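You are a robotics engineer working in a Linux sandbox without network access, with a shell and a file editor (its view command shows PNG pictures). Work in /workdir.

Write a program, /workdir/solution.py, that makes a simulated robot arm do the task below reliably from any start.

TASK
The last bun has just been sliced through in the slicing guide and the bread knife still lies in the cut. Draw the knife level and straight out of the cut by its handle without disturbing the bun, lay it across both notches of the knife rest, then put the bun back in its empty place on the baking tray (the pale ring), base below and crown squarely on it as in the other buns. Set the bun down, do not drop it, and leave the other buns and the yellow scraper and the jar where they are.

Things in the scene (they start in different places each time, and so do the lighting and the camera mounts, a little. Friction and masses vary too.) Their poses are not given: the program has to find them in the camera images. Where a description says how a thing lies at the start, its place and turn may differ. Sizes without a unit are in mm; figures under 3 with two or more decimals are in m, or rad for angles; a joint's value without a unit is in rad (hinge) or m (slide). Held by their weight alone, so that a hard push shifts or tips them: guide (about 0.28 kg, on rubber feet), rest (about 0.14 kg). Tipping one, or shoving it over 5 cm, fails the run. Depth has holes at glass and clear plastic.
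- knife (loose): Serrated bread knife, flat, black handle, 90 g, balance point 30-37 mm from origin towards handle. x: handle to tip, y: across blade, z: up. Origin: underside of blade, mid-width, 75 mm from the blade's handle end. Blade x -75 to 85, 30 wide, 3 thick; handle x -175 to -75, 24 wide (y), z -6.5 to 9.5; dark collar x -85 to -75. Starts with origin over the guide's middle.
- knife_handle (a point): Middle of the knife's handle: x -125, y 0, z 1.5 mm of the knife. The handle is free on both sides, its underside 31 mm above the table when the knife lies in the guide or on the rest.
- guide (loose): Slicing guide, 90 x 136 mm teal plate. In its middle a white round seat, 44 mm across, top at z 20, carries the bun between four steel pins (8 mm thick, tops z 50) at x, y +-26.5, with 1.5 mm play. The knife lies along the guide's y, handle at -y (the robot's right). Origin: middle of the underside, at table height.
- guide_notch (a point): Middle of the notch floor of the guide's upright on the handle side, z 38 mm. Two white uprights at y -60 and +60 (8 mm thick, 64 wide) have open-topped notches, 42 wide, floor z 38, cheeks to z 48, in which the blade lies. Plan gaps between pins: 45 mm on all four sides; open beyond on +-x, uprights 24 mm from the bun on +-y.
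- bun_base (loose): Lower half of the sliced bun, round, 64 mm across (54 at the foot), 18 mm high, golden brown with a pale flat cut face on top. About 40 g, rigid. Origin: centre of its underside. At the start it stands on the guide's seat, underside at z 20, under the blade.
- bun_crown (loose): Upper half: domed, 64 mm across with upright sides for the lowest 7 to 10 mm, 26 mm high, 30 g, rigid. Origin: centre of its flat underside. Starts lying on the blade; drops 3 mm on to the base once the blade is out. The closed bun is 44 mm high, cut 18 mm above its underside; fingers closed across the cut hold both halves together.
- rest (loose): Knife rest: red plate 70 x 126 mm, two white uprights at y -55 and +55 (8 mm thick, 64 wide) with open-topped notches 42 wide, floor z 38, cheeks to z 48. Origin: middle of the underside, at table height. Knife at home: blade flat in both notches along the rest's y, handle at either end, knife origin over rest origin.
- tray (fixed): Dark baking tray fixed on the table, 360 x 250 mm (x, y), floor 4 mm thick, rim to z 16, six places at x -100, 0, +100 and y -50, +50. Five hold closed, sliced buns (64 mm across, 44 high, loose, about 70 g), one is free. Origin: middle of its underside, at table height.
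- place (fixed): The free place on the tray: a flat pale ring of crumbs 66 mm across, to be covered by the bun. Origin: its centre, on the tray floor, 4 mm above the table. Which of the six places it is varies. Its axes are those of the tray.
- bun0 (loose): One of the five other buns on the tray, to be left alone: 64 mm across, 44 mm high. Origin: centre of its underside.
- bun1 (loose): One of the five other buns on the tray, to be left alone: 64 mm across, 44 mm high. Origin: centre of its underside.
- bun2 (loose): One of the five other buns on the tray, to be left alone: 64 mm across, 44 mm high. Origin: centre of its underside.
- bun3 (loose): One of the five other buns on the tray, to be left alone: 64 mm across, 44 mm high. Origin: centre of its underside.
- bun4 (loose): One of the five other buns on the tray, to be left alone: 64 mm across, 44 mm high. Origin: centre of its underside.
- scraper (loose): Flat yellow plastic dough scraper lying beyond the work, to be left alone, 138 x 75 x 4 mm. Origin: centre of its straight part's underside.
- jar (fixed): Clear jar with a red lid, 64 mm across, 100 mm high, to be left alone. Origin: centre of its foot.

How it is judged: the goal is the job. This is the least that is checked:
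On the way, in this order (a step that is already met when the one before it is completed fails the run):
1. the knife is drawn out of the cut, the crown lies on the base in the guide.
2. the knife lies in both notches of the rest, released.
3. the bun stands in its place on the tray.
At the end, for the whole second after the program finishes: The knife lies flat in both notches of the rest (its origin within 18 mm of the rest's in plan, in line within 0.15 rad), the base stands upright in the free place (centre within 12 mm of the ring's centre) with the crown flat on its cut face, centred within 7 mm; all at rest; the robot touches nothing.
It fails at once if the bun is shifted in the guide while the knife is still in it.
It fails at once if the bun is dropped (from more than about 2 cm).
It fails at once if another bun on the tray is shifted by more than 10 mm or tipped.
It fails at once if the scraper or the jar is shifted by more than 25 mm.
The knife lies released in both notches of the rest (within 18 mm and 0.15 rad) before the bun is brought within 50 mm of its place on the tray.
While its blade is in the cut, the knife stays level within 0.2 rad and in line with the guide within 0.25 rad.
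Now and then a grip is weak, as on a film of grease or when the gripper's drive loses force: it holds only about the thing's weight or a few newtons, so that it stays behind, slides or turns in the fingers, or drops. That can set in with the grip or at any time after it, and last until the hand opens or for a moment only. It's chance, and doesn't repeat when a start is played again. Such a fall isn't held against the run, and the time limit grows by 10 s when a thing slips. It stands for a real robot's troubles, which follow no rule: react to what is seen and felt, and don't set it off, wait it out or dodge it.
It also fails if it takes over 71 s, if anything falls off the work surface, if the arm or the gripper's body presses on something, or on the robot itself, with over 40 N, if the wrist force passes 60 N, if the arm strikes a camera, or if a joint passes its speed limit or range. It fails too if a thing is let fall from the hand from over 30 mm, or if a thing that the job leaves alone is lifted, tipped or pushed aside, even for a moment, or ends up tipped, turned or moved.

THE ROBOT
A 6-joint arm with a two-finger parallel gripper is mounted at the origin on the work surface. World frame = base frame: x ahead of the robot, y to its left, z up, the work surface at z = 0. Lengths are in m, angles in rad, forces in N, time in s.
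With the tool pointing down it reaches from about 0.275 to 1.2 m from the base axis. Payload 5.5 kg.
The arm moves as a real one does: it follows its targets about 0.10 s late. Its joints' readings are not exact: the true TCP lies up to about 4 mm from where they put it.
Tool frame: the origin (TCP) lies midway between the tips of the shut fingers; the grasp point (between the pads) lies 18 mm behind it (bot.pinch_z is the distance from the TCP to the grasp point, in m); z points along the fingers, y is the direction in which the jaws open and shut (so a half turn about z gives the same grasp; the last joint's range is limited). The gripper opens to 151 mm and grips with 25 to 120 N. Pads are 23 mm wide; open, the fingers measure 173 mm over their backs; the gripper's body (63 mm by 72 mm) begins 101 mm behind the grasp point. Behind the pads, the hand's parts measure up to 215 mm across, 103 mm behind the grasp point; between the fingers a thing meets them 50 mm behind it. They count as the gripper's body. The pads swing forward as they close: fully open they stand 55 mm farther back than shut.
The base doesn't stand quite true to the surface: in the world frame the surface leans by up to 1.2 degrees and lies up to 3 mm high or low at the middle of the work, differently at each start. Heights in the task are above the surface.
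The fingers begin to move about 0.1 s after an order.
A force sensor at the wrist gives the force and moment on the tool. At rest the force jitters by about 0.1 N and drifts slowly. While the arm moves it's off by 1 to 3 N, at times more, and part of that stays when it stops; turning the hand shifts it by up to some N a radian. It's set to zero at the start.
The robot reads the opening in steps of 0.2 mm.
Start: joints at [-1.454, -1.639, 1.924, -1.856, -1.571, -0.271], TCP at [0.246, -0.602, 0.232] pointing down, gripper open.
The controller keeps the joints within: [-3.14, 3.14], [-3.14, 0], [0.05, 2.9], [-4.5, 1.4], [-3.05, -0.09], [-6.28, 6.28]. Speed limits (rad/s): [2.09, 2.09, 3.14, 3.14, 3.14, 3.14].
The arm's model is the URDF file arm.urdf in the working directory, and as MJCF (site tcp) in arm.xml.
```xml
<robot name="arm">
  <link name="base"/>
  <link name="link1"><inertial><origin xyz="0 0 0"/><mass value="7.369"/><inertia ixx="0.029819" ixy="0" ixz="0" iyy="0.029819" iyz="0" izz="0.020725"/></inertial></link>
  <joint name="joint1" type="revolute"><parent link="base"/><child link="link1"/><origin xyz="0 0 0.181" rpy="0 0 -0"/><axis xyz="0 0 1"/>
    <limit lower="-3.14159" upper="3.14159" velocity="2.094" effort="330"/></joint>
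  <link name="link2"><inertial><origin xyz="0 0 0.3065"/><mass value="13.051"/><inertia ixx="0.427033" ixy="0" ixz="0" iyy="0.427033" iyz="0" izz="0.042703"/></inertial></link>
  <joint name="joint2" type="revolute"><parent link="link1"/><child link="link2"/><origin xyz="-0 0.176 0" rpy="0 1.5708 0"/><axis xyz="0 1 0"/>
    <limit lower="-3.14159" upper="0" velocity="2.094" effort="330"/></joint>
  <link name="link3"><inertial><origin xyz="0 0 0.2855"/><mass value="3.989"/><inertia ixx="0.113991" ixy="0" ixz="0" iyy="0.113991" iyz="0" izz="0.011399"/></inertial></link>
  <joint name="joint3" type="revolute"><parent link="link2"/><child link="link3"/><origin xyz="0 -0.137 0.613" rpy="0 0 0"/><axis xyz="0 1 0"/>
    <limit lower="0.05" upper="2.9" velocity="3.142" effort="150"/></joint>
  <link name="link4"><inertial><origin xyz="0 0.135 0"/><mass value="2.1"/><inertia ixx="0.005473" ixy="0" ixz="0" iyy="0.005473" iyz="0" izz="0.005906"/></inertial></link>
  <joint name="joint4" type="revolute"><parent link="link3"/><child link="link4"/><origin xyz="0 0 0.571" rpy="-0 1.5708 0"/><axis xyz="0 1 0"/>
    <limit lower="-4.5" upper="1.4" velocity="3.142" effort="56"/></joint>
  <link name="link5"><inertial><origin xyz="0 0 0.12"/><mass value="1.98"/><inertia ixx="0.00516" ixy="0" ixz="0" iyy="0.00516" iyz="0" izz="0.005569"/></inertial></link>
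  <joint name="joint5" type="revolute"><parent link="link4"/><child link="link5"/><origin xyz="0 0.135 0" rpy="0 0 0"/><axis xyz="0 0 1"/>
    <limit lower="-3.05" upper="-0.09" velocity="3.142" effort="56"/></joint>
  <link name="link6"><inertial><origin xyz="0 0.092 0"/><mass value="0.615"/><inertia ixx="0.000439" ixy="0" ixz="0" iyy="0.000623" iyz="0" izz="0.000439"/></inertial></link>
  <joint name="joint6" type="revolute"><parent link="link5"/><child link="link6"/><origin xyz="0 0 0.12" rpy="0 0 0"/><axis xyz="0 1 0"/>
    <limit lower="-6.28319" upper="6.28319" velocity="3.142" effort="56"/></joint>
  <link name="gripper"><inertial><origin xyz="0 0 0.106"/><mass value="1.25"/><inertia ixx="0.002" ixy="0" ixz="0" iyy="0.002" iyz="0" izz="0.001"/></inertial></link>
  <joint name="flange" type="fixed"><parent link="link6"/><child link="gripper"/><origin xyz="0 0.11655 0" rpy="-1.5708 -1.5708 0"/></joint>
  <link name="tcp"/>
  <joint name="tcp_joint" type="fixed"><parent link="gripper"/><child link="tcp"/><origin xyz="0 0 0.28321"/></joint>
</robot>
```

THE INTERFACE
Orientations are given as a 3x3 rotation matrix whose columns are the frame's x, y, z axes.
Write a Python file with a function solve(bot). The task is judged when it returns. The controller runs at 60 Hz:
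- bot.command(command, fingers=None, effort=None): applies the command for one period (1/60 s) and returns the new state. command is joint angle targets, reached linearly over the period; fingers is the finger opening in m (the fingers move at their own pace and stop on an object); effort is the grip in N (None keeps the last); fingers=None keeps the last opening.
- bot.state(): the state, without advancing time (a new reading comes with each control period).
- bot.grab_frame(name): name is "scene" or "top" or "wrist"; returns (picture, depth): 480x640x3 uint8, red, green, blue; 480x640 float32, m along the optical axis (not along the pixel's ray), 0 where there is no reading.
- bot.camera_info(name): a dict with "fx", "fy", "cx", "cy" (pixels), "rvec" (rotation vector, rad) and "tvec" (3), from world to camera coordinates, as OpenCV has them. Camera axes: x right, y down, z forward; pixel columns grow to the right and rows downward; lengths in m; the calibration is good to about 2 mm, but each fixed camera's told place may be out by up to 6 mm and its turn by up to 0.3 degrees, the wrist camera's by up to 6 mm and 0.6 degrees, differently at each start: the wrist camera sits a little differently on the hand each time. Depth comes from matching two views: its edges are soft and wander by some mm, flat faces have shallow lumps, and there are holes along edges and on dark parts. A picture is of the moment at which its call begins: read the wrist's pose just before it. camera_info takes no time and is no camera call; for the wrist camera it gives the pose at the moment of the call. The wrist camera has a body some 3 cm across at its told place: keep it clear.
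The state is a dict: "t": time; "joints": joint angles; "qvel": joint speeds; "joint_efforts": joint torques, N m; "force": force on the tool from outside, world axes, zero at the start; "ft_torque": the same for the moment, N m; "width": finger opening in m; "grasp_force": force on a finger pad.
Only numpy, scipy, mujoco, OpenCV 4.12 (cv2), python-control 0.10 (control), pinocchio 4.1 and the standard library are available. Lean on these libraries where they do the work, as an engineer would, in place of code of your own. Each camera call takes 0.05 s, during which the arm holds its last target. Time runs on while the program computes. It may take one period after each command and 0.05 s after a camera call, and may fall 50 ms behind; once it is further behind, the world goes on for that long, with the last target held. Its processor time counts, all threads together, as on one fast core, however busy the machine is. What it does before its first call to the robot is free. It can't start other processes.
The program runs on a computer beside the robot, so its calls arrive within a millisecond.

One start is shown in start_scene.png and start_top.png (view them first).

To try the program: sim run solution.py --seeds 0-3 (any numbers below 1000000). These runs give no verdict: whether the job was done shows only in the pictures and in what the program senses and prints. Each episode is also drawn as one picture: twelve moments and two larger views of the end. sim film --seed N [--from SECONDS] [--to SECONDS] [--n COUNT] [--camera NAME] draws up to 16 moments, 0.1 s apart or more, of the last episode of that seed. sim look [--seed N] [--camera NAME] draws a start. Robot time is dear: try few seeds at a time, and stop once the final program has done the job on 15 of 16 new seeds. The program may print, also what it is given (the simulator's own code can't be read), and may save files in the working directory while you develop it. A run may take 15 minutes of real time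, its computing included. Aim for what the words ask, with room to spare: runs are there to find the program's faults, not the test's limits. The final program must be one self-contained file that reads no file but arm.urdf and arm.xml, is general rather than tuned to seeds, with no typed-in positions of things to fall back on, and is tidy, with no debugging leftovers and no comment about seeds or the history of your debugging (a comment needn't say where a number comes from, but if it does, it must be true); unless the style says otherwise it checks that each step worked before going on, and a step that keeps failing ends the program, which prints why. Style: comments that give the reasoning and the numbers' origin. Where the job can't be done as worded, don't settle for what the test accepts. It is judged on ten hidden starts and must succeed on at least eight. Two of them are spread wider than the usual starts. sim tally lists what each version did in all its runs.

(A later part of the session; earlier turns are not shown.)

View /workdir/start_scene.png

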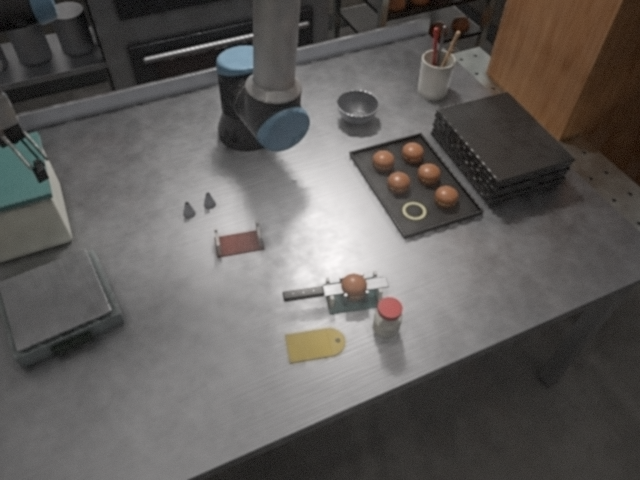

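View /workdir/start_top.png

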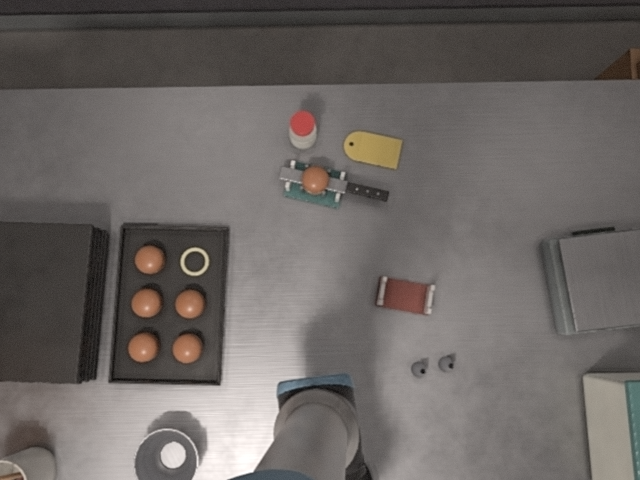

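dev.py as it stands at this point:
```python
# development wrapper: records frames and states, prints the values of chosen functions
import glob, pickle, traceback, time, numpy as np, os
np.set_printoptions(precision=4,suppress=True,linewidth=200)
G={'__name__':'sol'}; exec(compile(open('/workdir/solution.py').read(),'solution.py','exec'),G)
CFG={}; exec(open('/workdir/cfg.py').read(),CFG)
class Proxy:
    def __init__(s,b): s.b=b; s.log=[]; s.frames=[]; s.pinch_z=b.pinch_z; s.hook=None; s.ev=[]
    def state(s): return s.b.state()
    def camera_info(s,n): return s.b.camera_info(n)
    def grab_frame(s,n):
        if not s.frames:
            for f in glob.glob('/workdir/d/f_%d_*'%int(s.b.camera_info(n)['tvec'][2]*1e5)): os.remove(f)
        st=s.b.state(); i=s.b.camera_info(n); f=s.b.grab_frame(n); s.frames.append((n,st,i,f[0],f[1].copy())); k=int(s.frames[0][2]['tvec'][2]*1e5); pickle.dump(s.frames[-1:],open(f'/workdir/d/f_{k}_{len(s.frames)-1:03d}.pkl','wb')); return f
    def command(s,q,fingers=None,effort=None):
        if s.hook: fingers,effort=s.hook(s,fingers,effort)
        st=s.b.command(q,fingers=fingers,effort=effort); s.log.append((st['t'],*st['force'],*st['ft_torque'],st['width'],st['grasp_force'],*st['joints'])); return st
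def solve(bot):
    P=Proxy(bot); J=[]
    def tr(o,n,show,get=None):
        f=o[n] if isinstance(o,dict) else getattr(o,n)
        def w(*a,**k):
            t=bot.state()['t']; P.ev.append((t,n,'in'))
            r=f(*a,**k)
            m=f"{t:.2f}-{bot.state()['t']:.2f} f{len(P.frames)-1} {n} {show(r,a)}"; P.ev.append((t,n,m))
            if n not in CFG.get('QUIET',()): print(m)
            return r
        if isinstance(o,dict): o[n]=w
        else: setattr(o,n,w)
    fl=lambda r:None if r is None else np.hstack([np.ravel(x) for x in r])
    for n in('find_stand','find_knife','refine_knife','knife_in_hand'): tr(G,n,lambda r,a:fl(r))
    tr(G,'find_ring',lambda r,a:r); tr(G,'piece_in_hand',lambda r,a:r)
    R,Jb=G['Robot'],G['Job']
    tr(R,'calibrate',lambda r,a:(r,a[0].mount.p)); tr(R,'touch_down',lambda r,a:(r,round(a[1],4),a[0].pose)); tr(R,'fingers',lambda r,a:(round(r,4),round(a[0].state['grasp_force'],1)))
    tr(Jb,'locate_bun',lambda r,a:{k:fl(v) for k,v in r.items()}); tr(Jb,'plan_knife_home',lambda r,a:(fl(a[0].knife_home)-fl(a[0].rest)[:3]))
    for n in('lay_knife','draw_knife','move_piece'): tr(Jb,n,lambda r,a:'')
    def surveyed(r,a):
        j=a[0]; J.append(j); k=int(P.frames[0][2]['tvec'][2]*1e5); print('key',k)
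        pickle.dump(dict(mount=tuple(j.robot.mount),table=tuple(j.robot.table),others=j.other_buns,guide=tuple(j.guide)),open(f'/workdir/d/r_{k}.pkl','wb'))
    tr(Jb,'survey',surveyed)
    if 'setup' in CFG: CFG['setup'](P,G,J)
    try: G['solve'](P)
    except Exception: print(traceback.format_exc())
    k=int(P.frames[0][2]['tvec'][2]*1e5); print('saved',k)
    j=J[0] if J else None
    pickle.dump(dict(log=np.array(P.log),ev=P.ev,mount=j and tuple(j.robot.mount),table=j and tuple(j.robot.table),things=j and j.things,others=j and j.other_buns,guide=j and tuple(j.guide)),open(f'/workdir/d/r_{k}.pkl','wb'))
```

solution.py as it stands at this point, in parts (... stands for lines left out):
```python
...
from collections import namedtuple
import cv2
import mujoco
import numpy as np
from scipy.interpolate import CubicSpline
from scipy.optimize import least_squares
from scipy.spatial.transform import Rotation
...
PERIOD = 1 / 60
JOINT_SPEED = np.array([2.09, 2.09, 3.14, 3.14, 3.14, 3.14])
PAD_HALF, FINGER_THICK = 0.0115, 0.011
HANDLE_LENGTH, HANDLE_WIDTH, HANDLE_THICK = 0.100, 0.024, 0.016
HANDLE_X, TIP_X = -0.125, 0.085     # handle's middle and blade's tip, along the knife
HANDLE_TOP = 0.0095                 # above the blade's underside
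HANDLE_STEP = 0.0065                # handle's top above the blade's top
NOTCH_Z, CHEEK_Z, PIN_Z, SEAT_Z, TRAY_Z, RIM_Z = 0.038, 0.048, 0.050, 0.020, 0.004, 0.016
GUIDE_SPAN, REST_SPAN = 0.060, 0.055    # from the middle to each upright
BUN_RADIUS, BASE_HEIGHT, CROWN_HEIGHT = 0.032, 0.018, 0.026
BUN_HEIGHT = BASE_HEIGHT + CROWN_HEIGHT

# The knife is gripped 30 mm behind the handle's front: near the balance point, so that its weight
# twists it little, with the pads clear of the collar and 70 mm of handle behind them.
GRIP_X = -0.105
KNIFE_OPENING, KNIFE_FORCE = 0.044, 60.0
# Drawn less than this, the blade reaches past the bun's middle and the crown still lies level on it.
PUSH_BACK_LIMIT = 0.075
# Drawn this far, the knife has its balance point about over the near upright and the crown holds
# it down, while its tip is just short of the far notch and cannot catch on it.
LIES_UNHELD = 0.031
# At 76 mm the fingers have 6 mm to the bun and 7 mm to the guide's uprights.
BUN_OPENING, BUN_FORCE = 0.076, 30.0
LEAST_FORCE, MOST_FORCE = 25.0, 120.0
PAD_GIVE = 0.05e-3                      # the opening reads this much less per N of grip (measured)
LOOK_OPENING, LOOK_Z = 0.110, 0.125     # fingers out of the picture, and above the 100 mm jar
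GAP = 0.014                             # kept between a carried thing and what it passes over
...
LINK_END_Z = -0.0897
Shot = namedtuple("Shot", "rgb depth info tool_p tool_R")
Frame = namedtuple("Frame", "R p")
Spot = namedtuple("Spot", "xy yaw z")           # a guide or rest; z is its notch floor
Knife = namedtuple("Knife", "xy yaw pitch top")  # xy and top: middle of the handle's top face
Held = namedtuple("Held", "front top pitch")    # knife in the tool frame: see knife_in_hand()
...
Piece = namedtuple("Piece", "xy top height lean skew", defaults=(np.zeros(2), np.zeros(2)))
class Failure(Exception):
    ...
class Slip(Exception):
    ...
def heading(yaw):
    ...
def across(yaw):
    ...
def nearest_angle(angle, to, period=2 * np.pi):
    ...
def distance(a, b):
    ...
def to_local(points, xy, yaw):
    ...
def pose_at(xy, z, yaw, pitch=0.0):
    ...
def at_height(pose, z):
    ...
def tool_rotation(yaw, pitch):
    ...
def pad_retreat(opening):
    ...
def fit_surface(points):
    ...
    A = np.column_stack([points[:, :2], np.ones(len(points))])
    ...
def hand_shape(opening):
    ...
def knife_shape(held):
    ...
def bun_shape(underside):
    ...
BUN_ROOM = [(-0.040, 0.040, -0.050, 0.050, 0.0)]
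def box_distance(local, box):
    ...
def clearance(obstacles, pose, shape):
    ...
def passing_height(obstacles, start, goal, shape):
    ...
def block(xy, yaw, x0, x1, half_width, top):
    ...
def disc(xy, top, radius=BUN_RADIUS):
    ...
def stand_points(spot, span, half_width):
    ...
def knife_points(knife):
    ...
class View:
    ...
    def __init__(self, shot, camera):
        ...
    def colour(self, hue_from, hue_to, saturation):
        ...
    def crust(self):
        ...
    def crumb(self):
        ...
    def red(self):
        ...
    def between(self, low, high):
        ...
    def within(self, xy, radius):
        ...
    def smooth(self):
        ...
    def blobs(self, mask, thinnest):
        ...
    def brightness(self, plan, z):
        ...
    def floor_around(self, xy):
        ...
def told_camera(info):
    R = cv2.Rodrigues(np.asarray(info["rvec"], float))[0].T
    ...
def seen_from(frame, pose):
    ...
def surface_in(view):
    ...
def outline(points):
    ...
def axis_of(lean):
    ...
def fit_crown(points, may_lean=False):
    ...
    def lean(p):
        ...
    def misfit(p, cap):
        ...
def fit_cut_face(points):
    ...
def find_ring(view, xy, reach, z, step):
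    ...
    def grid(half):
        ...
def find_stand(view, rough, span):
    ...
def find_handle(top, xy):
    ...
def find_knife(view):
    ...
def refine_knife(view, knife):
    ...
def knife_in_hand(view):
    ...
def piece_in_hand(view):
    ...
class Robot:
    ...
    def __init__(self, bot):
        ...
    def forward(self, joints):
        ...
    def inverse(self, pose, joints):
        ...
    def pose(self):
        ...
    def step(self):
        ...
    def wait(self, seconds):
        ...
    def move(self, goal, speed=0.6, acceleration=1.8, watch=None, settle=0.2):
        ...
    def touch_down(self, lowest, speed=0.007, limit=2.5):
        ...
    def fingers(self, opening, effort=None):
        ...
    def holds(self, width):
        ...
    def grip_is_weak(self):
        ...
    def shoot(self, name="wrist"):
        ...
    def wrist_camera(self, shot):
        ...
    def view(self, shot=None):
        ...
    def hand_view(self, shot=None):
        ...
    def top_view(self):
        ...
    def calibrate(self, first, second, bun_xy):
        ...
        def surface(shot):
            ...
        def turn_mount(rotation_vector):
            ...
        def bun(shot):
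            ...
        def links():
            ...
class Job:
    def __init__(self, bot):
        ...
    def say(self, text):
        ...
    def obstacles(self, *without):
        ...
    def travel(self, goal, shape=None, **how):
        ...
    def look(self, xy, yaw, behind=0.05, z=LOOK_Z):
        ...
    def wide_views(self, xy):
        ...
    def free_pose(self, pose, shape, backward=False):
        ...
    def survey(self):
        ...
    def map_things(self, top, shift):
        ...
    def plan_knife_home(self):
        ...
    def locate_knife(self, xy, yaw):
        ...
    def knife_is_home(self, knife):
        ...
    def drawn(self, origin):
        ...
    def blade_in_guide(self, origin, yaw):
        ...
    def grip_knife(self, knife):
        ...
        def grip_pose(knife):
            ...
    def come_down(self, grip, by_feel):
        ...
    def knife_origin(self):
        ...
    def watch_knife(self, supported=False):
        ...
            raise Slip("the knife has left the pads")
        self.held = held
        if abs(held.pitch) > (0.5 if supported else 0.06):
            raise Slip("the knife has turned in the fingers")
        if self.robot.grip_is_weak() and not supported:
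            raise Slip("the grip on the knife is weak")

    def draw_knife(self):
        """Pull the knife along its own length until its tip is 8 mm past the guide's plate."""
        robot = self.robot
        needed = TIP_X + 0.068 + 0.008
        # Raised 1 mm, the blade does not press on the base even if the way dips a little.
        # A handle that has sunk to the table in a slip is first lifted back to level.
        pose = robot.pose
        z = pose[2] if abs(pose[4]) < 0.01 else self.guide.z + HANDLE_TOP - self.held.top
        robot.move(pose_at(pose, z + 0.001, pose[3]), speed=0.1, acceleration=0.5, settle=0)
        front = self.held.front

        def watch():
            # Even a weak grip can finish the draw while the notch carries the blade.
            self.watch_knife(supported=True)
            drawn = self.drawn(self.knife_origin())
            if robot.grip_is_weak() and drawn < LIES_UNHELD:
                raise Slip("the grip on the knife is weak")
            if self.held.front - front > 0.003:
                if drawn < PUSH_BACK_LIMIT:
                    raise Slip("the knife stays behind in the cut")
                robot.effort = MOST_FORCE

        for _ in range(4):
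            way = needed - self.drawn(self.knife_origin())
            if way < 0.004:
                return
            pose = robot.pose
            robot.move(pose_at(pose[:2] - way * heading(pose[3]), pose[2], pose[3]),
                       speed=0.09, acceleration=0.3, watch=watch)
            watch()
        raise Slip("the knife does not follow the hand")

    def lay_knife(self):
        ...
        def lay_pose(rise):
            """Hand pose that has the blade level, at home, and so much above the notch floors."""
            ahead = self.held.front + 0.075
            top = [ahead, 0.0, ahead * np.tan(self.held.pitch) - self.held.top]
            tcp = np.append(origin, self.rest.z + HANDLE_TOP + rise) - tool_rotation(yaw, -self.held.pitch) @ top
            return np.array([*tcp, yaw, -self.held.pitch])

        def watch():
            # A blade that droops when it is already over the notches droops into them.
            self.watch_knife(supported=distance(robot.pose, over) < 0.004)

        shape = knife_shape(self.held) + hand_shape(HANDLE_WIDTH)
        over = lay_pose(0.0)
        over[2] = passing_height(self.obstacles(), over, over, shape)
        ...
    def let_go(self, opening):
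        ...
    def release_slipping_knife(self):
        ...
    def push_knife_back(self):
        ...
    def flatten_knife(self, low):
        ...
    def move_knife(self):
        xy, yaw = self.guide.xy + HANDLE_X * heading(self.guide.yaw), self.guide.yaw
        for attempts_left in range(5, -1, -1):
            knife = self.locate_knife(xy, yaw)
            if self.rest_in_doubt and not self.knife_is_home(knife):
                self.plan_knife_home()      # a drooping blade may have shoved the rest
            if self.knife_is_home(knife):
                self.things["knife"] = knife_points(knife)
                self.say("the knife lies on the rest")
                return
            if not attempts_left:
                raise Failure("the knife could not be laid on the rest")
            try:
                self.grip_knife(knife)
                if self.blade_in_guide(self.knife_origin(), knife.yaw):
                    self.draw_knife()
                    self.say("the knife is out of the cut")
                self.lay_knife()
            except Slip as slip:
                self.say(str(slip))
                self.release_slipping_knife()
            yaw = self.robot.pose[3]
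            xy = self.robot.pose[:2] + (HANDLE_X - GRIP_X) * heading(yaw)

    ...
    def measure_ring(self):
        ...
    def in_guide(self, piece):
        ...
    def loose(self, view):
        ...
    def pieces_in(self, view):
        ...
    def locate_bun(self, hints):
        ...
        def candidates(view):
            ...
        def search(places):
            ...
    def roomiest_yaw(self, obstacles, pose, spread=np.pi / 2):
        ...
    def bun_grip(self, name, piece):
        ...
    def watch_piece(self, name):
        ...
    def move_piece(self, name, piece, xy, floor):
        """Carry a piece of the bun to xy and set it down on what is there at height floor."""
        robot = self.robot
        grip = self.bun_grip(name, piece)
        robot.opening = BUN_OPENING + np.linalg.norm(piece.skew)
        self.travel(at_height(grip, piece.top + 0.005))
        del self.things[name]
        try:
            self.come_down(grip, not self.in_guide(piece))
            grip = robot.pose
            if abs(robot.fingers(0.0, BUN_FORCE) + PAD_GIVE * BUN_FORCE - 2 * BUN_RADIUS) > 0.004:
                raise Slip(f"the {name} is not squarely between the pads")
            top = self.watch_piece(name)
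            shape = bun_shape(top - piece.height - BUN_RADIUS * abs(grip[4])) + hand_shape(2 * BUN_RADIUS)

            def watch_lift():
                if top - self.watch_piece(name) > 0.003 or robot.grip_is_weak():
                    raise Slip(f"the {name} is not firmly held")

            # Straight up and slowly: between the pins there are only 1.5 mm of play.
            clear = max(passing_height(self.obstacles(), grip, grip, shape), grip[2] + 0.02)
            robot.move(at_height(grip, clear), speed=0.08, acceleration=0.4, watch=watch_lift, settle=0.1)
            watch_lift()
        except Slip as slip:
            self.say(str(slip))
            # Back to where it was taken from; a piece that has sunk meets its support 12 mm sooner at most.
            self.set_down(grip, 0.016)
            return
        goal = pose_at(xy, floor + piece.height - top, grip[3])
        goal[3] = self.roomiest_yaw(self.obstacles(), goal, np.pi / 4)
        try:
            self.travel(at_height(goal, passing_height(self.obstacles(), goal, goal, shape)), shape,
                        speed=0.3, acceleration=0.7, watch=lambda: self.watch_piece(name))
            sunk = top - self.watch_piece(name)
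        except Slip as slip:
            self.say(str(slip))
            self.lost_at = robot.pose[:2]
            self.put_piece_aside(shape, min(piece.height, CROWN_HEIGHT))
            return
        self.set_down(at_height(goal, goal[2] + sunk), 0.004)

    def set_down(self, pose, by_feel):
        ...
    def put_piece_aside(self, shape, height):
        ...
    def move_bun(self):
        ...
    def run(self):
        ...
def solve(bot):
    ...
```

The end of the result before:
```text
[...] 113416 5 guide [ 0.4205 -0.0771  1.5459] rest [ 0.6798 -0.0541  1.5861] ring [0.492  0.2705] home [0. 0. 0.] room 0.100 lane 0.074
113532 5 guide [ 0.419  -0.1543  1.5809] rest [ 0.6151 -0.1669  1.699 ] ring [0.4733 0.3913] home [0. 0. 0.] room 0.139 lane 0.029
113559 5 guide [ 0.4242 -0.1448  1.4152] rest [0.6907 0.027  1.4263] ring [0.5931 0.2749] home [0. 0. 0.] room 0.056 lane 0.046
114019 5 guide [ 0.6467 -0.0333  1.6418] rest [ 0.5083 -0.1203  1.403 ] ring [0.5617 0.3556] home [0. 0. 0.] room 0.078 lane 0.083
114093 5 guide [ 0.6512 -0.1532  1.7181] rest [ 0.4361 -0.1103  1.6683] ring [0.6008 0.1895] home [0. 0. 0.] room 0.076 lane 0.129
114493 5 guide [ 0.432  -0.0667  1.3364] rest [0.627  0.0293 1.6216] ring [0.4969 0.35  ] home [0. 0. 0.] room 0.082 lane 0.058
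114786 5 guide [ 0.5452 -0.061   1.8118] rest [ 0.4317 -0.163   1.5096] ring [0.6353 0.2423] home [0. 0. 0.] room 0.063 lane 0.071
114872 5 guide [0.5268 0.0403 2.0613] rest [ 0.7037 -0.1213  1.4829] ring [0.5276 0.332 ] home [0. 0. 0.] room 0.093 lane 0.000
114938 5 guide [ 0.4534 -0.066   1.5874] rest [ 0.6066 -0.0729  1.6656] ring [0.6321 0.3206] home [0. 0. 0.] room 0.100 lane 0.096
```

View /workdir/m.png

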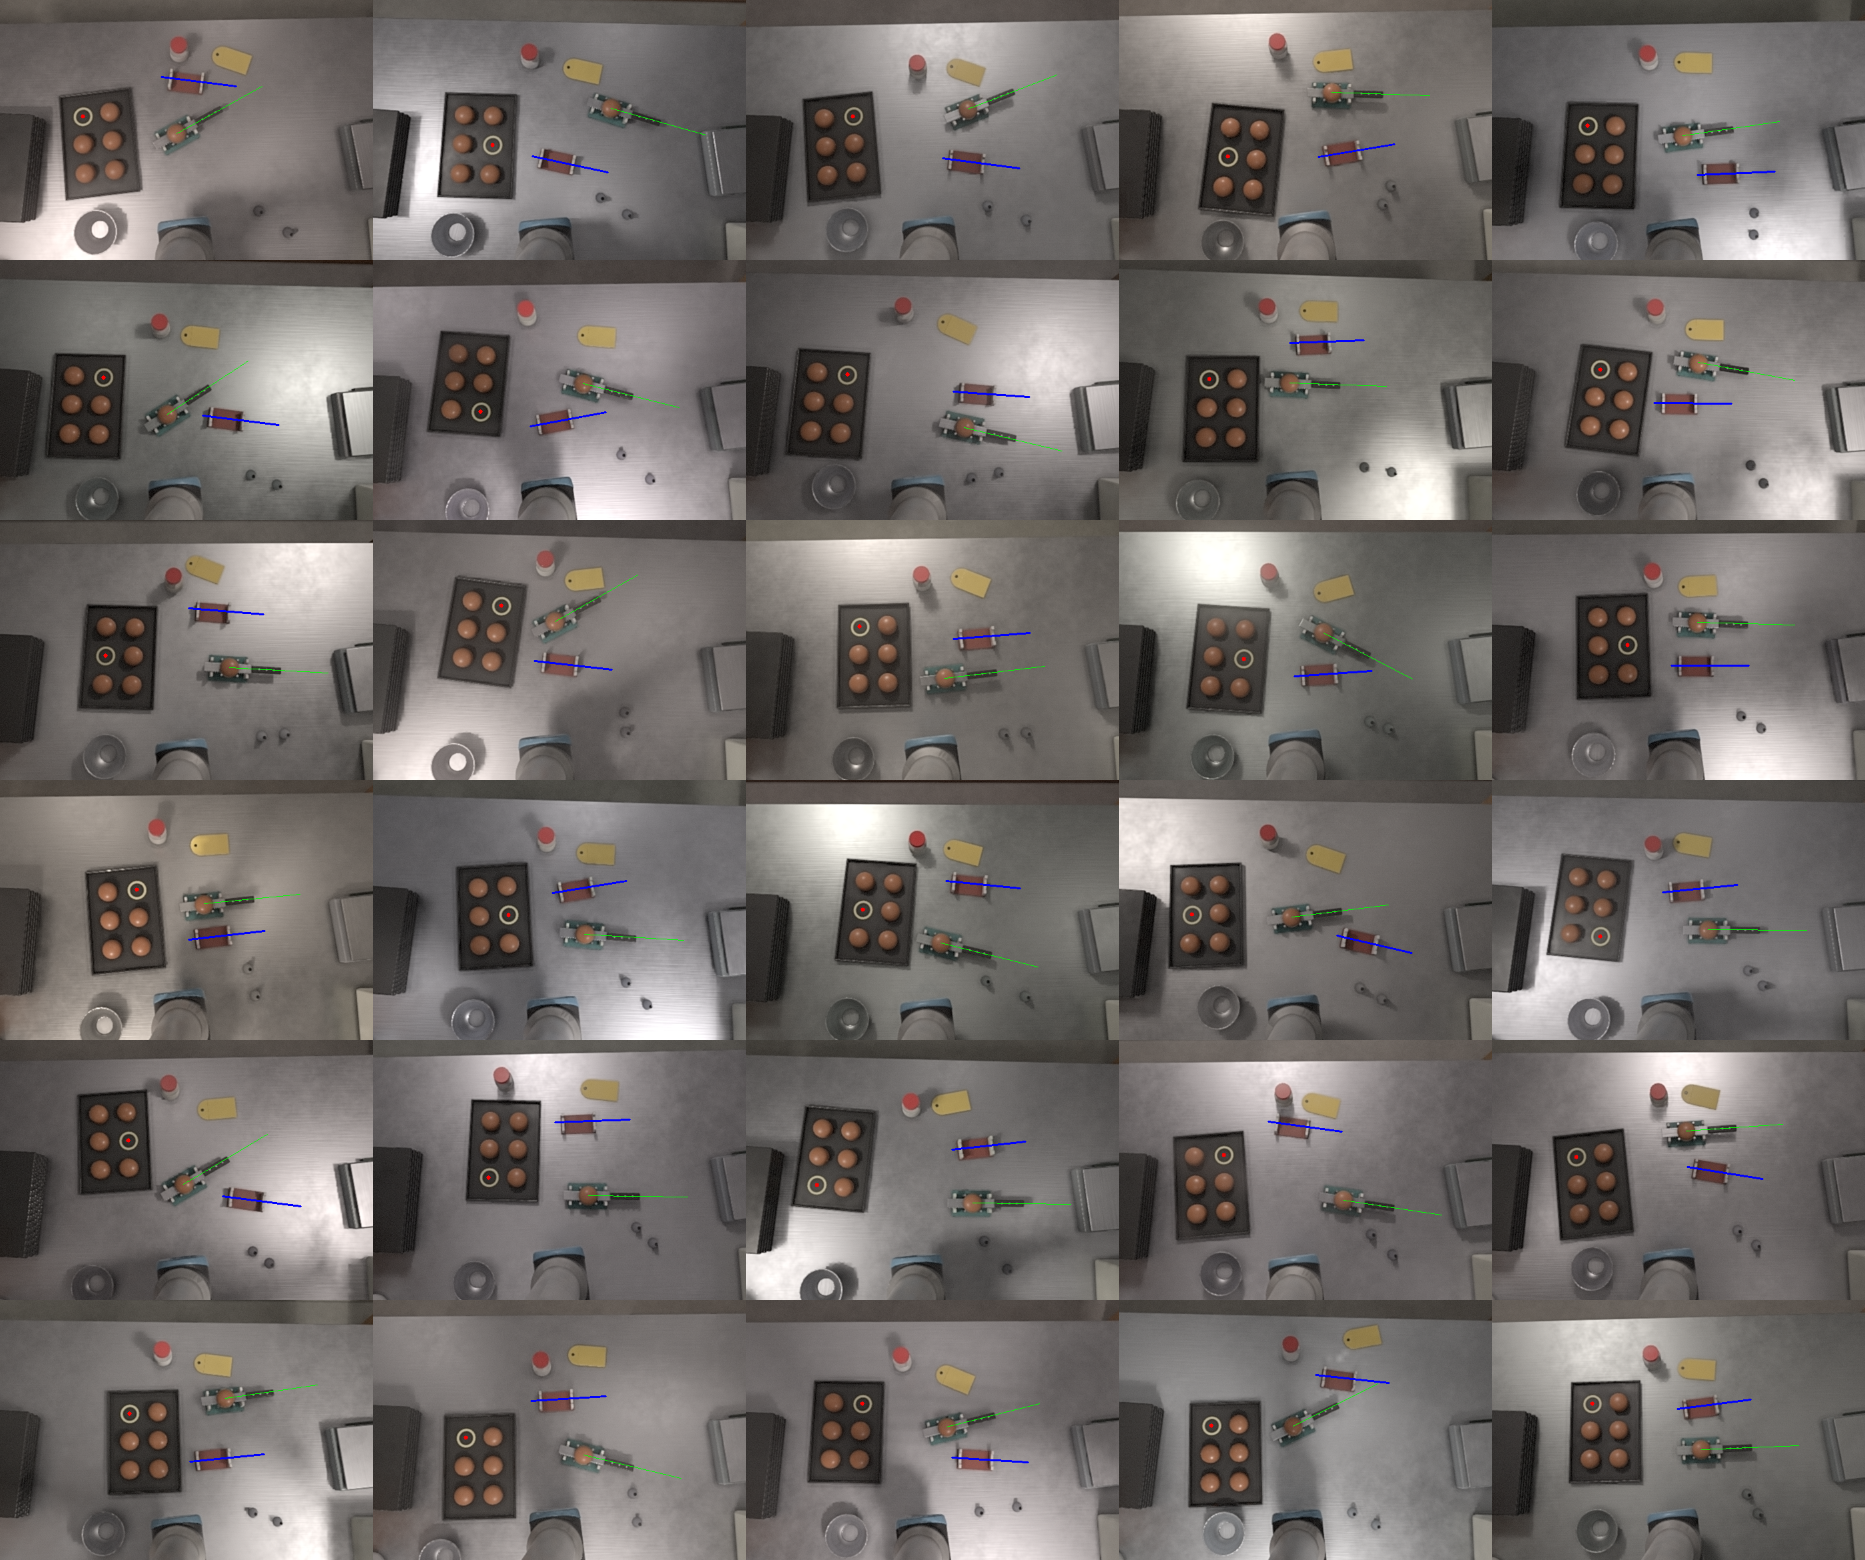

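```bash
cd /workdir; sed -e "s#'d/top_\*'#'d/top_11[04][68][07][62]*'#" -e '/^ims=\[cv2.resize/d' t4.py > t5.py; cat >> t5.py <<'E'
    for sk in (0,-.04,.04,-.08,.08):
        y=J.guide.yaw+sk
        print(sk,[(d,round(1e3*float(S.clearance(J.obstacles('guide','crown'),S.pose_at(J.guide.xy-.06*S.heading(J.guide.yaw)-(.045+d/1e3)*S.heading(y),.0245,y),S.knife_shape(held)+S.hand_shape(.024))))) for d in range(90,170,10)])
cv2.imwrite('m.png',cv2.resize(np.hstack(ims),None,fx=1.5,fy=1.5))
E
python t5.py; ls -tr d/top_* | cat -n | grep -E "110606|114872|111159|112042|111872|111240"
```

View /workdir/m.png

```text
110606 5 guide [ 0.6191 -0.1933  1.3054] rest [ 0.4333 -0.0087  1.3807] ring [0.4883 0.2174] home [0. 0. 0.] room 0.073 lane 0.000
0 [(90, 65), (100, 55), (110, 45), (120, 35), (130, 25), (140, 15), (150, 5), (160, 0)]
-0.04 [(90, 65), (100, 55), (110, 46), (120, 36), (130, 26), (140, 17), (150, 7), (160, 0)]
0.04 [(90, 66), (100, 56), (110, 46), (120, 36), (130, 26), (140, 16), (150, 6), (160, 0)]
-0.08 [(90, 67), (100, 57), (110, 47), (120, 38), (130, 28), (140, 20), (150, 12), (160, 2)]
0.08 [(90, 65), (100, 55), (110, 45), (120, 35), (130, 25), (140, 15), (150, 5), (160, 0)]
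114872 5 guide [0.5268 0.0403 2.0613] rest [ 0.7037 -0.1213  1.4829] ring [0.5276 0.332 ] home [0. 0. 0.] room 0.093 lane 0.000
0 [(90, 9), (100, 9), (110, 9), (120, 9), (130, 5), (140, 0), (150, 0), (160, 0)]
-0.04 [(90, 17), (100, 17), (110, 17), (120, 17), (130, 10), (140, 6), (150, 6), (160, 6)]
0.04 [(90, 1), (100, 1), (110, 1), (120, 1), (130, 1), (140, 0), (150, 0), (160, 0)]
-0.08 [(90, 25), (100, 25), (110, 25), (120, 21), (130, 16), (140, 14), (150, 14), (160, 14)]
0.08 [(90, 0), (100, 0), (110, 0), (120, 0), (130, 0), (140, 0), (150, 0), (160, 0)]
     3	d/top_111872.pkl
     6	d/top_110606.pkl
     7	d/top_114872.pkl
    10	d/top_111159.pkl
    19	d/top_111240.pkl
    23	d/top_112042.pkl
```

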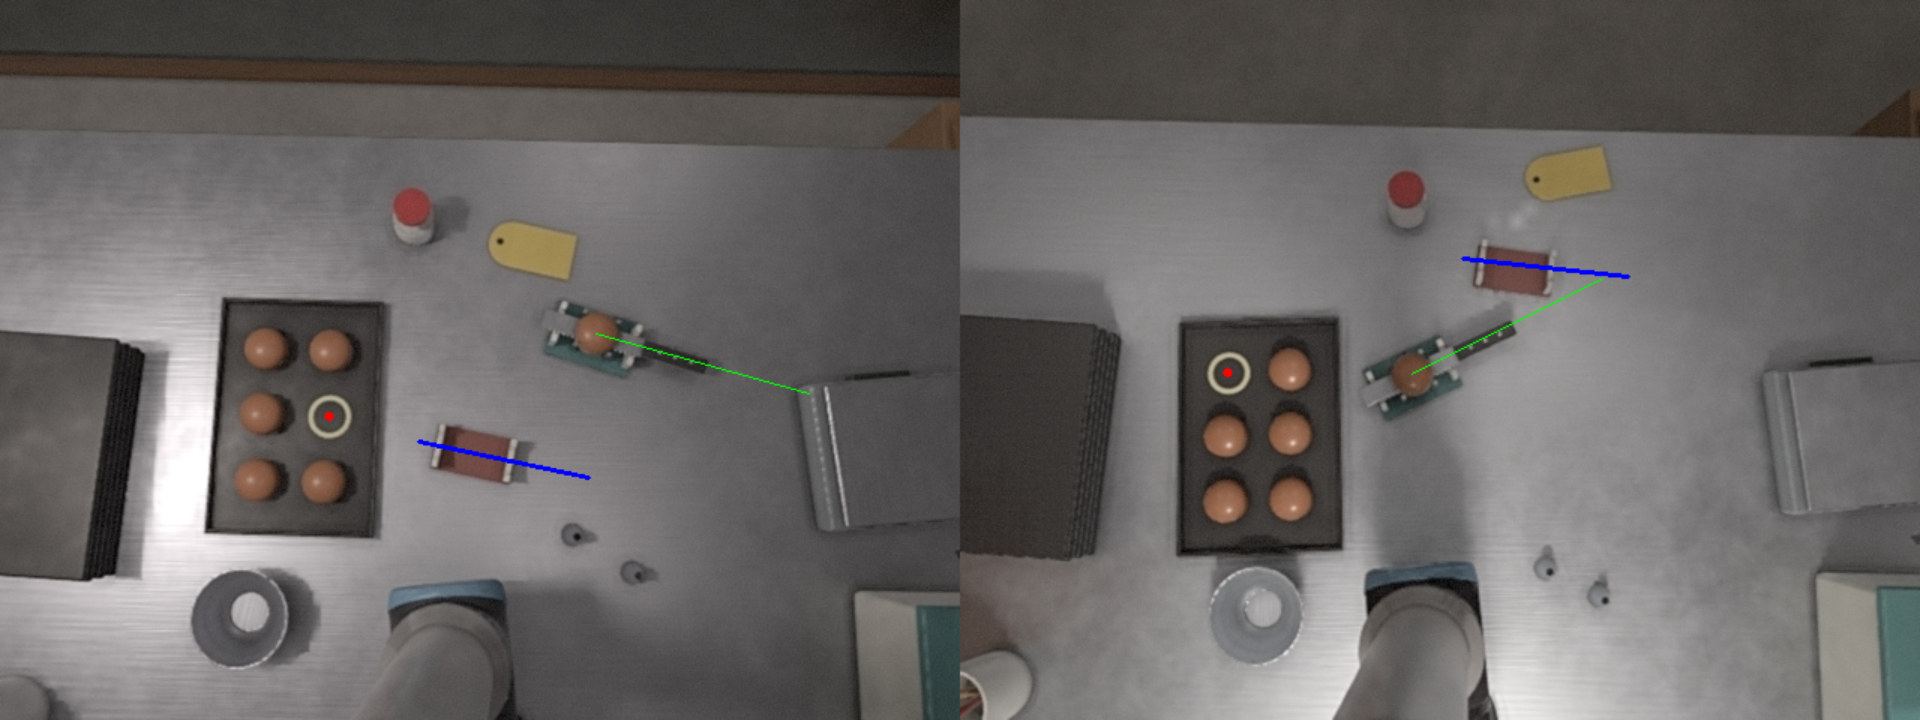

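```bash
cd /workdir; python - <<'E'
exec(open('ed.py').read())
cut("    def draw_knife(","        def watch():\n            # Even",'''    def plan_draw(self):
        """The hand's pose at the start of the draw, and how far the knife is to be drawn.

        At 161 mm the tip is 8 mm past the guide's plate. If something stands in the handle's way,
        126 mm will do: the tip is then 7 mm out of the bun and can be lifted from the open notch.
        The knife may also first be swung about the bun by 0.06 rad, 3.6 of its 6 mm in the notches.
        """
        pose, drawn = self.robot.pose, self.drawn(self.knife_origin())
        # Raised 1 mm, the blade does not press on the base even if the way dips a little.
        # A handle that has sunk to the table in a slip is lifted back to level.
        z = 0.001 + (pose[2] if abs(pose[4]) < 0.01 else self.guide.z + HANDLE_TOP - self.held.top)
        behind = self.held.front + 0.075
        pivot = pose[:2] + (behind + drawn) * heading(pose[3])
        obstacles = self.obstacles("guide", "crown")
        obstacles = obstacles[(distance(obstacles, pose) < 0.32) & (obstacles[:, 2] > RIM_Z)]
        shape = knife_shape(self.held) + hand_shape(HANDLE_WIDTH)
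        options = []
        for yaw in [pose[3], *(self.guide.yaw + np.array([-0.06, -0.03, 0.03, 0.06]))]:
            start, room = pose_at(pivot - (behind + drawn) * heading(yaw), z, yaw), 0.010
            for length in np.arange(0.001, 0.162, 0.005):
                if length > drawn:
                    hand = pose_at(pivot - (behind + length) * heading(yaw), z, yaw)
                    room = min(room, clearance(obstacles, hand, shape))
                if length > 0.125:
                    options.append((room + 0.05 * length - 0.06 * abs(yaw - pose[3]), room, start, length))
        _, room, start, length = max(options, key=lambda option: option[0])
        if room < 0.001:
            raise Failure("there is no room to draw the knife straight out of the cut")
        return start, length

    def draw_knife(self):
        """Pull the knife out of the cut, level and along its own length."""
        robot = self.robot
        start, needed = self.plan_draw()
        robot.move(start, speed=0.06, acceleration=0.5, settle=0)
        front = self.held.front

''')
rep('''        for _ in range(4):
            way = needed''','''        watch()
        for _ in range(4):
            way = needed''')
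rep("KNIFE_OPENING, KNIFE_FORCE = 0.044, 60.0","KNIFE_OPENING, KNIFE_FORCE = 0.040, 60.0")
rep('''            except Slip as slip:
                self.say(str(slip))
                self.release_slipping_knife()''','''            except Slip as slip:
                self.say(str(slip))
                self.release_slipping_knife()''')
save()
E
echo '{}' > modes.json; sed -i "s/'lay_knife','draw_knife','move_piece'): tr/'lay_knife','draw_knife','move_piece'): tr/; s/    for n in('lay_knife'/    tr(Jb,'plan_draw',lambda r,a:r)\n    for n in('lay_knife'/" dev.py; sim run dev.py --seeds 102,105,106,109
```

```text
seed 102: ran (35.91 s, 0.16 s of it while the program computed)
  peaks (forces smoothed over 0.04 s; joint_speed as a share of its limit): {'wrist_N': 5.5, 'joint_speed': 0.69}
  printed:
    modes []
    key 111365
    4.97-5.92 f3 plan_knife_home [0. 0. 0.]
    6.89-6.89 f4 find_knife [ 0.3816 -0.2459  1.3701  0.0041  0.0476]
    8.78-8.78 f6 plan_draw (array([ 0.3851, -0.2262,  0.0246,  1.3661,  0.    ]), np.float64(0.161))
     13.2 s  the knife is out of the cut
    16.94-17.61 f31 touch_down (True, np.float64(0.0222), array([ 0.5156, -0.276 ,  0.0229,  1.4982, -0.0048]))
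    19.31-19.31 f32 find_knife [ 0.5146 -0.2965  1.4951  0.002   0.0466]
     19.3 s  the knife lies on the rest
    21.93-23.81 f34 locate_bun {'bun': array([ 0.4065, -0.1256,  0.0644,  0.044 ,  0.    ,  0.    ,  0.    ,  0.    ])}
    31.99-32.88 f54 touch_down (True, np.float64(0.0002), array([ 0.5827,  0.2844,  0.0049, -0.2026,  0.0001]))
    33.84-34.61 f55 locate_bun {'bun': array([0.5827, 0.2846, 0.0496, 0.044 , 0.    , 0.    , 0.    , 0.    ])}
     34.6 s  the bun stands in its place
    saved 111365
seed 105: ran (35.89 s, 0.11 s of it while the program computed)
  peaks (forces smoothed over 0.04 s; joint_speed as a share of its limit): {'wrist_N': 5.82, 'joint_speed': 0.69}
  printed:
    modes []
    key 114938
    5.17-6.17 f3 plan_knife_home [0. 0. 0.]
    7.21-7.21 f4 find_knife [ 0.4531 -0.1977  1.5788  0.0033  0.0477]
    9.09-9.09 f6 plan_draw (array([ 0.4524, -0.1777,  0.0247,  1.5828,  0.    ]), np.float64(0.161))
     13.5 s  the knife is out of the cut
    17.43-18.12 f31 touch_down (True, np.float64(0.0224), array([ 0.615 , -0.1816,  0.0229,  1.666 , -0.0065]))
    19.82-19.82 f32 find_knife [ 0.6175 -0.2021  1.6694 -0.0012  0.0465]
     19.8 s  the knife lies on the rest
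    22.29-24.01 f34 locate_bun {'bun': array([ 0.4519, -0.0755,  0.0646,  0.044 ,  0.    ,  0.    ,  0.    ,  0.    ])}
    31.94-32.86 f53 touch_down (True, np.float64(-0.0001), array([0.6284, 0.317 , 0.0044, 0.0143, 0.0001]))
    33.83-34.59 f54 locate_bun {'bun': array([0.6283, 0.3174, 0.0488, 0.044 , 0.    , 0.    , 0.    , 0.    ])}
     34.5 s  the bun stands in its place
    saved 114938
seed 106: ran (36.53 s, 0.11 s of it while the program computed)
  peaks (forces smoothed over 0.04 s; joint_speed as a share of its limit): {'wrist_N': 5.54, 'joint_speed': 0.69}
  printed:
    modes []
    key 110606
    5.11-6.24 f3 plan_knife_home [0. 0. 0.]
    7.51-7.51 f4 find_knife [ 0.5882 -0.3095  1.2793  0.0031  0.0478]
    9.39-9.39 f6 plan_draw (array([ 0.593 , -0.2901,  0.0248,  1.2753,  0.    ]), np.float64(0.146))
     13.4 s  the knife is out of the cut
    18.23-18.94 f33 touch_down (True, np.float64(0.0243), array([ 0.4174, -0.108 ,  0.0247,  1.3741, -0.0042]))
    20.62-20.62 f34 find_knife [ 0.4144 -0.1282  1.3681  0.0013  0.0484]
     20.6 s  the knife lies on the rest
    22.89-24.49 f36 locate_bun {'bun': array([ 0.6229, -0.1911,  0.0645,  0.044 ,  0.    ,  0.    ,  0.    ,  0.    ])}
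    32.52-33.49 f55 touch_down (True, np.float64(0.0013), array([ 0.4908,  0.2217,  0.0054, -0.8206,  0.0001]))
    34.46-35.23 f56 locate_bun {'bun': array([0.4905, 0.2227, 0.05  , 0.044 , 0.    , 0.    , 0.    , 0.    ])}
     35.2 s  the bun stands in its place
    saved 110606
seed 109: ran (39.18 s, 0.16 s of it while the program computed)
  peaks (forces smoothed over 0.04 s; joint_speed as a share of its limit): {'wrist_N': 6.21, 'joint_speed': 0.69}
  printed:
    modes []
    key 111111
    5.39-6.47 f3 plan_knife_home [0. 0. 0.]
    7.41-7.41 f4 find_knife [ 0.5415 -0.1402  1.6759  0.0017  0.0477]
    9.29-9.29 f6 plan_draw (array([ 0.5387, -0.1204,  0.0247,  1.6679,  0.    ]), np.float64(0.161))
     13.7 s  the knife is out of the cut
    16.66-17.29 f28 touch_down (True, np.float64(0.0232), array([ 0.3986, -0.2487,  0.0241,  1.565 , -0.0041]))
    18.98-18.98 f29 find_knife [ 0.3991 -0.2694  1.5655  0.0069  0.048 ]
     18.9 s  the knife lies on the rest
    21.89-23.21 f31 locate_bun {'bun': array([ 0.5284, -0.0176,  0.0645,  0.044 ,  0.    ,  0.    ,  0.    ,  0.    ])}
     25.5 s  the bun is not firmly held
    25.46-26.12 f33 touch_down (False, np.float64(0.0146), array([ 0.5284, -0.0159,  0.0146,  0.1033, -0.    ]))
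    27.09-27.84 f34 locate_bun {'bun': array([ 0.5283, -0.0167,  0.0646,  0.044 ,  0.    ,  0.    ,  0.    ,  0.    ])}
    35.23-36.14 f51 touch_down (True, np.float64(-0.0001), array([0.5741, 0.3197, 0.0043, 0.0993, 0.0001]))
    37.11-37.88 f52 locate_bun {'bun': array([0.5743, 0.3199, 0.0488, 0.044 , 0.    , 0.    , 0.    , 0.    ])}
     37.8 s  the bun stands in its place
    saved 111111
seed 102 drawn, picture: /workdir/pics/film_57_102.png
seed 105 drawn, picture: /workdir/pics/film_57_105.png
seed 106 drawn, picture: /workdir/pics/film_57_106.png
seed 109 drawn, picture: /workdir/pics/film_57_109.png
4 run
```

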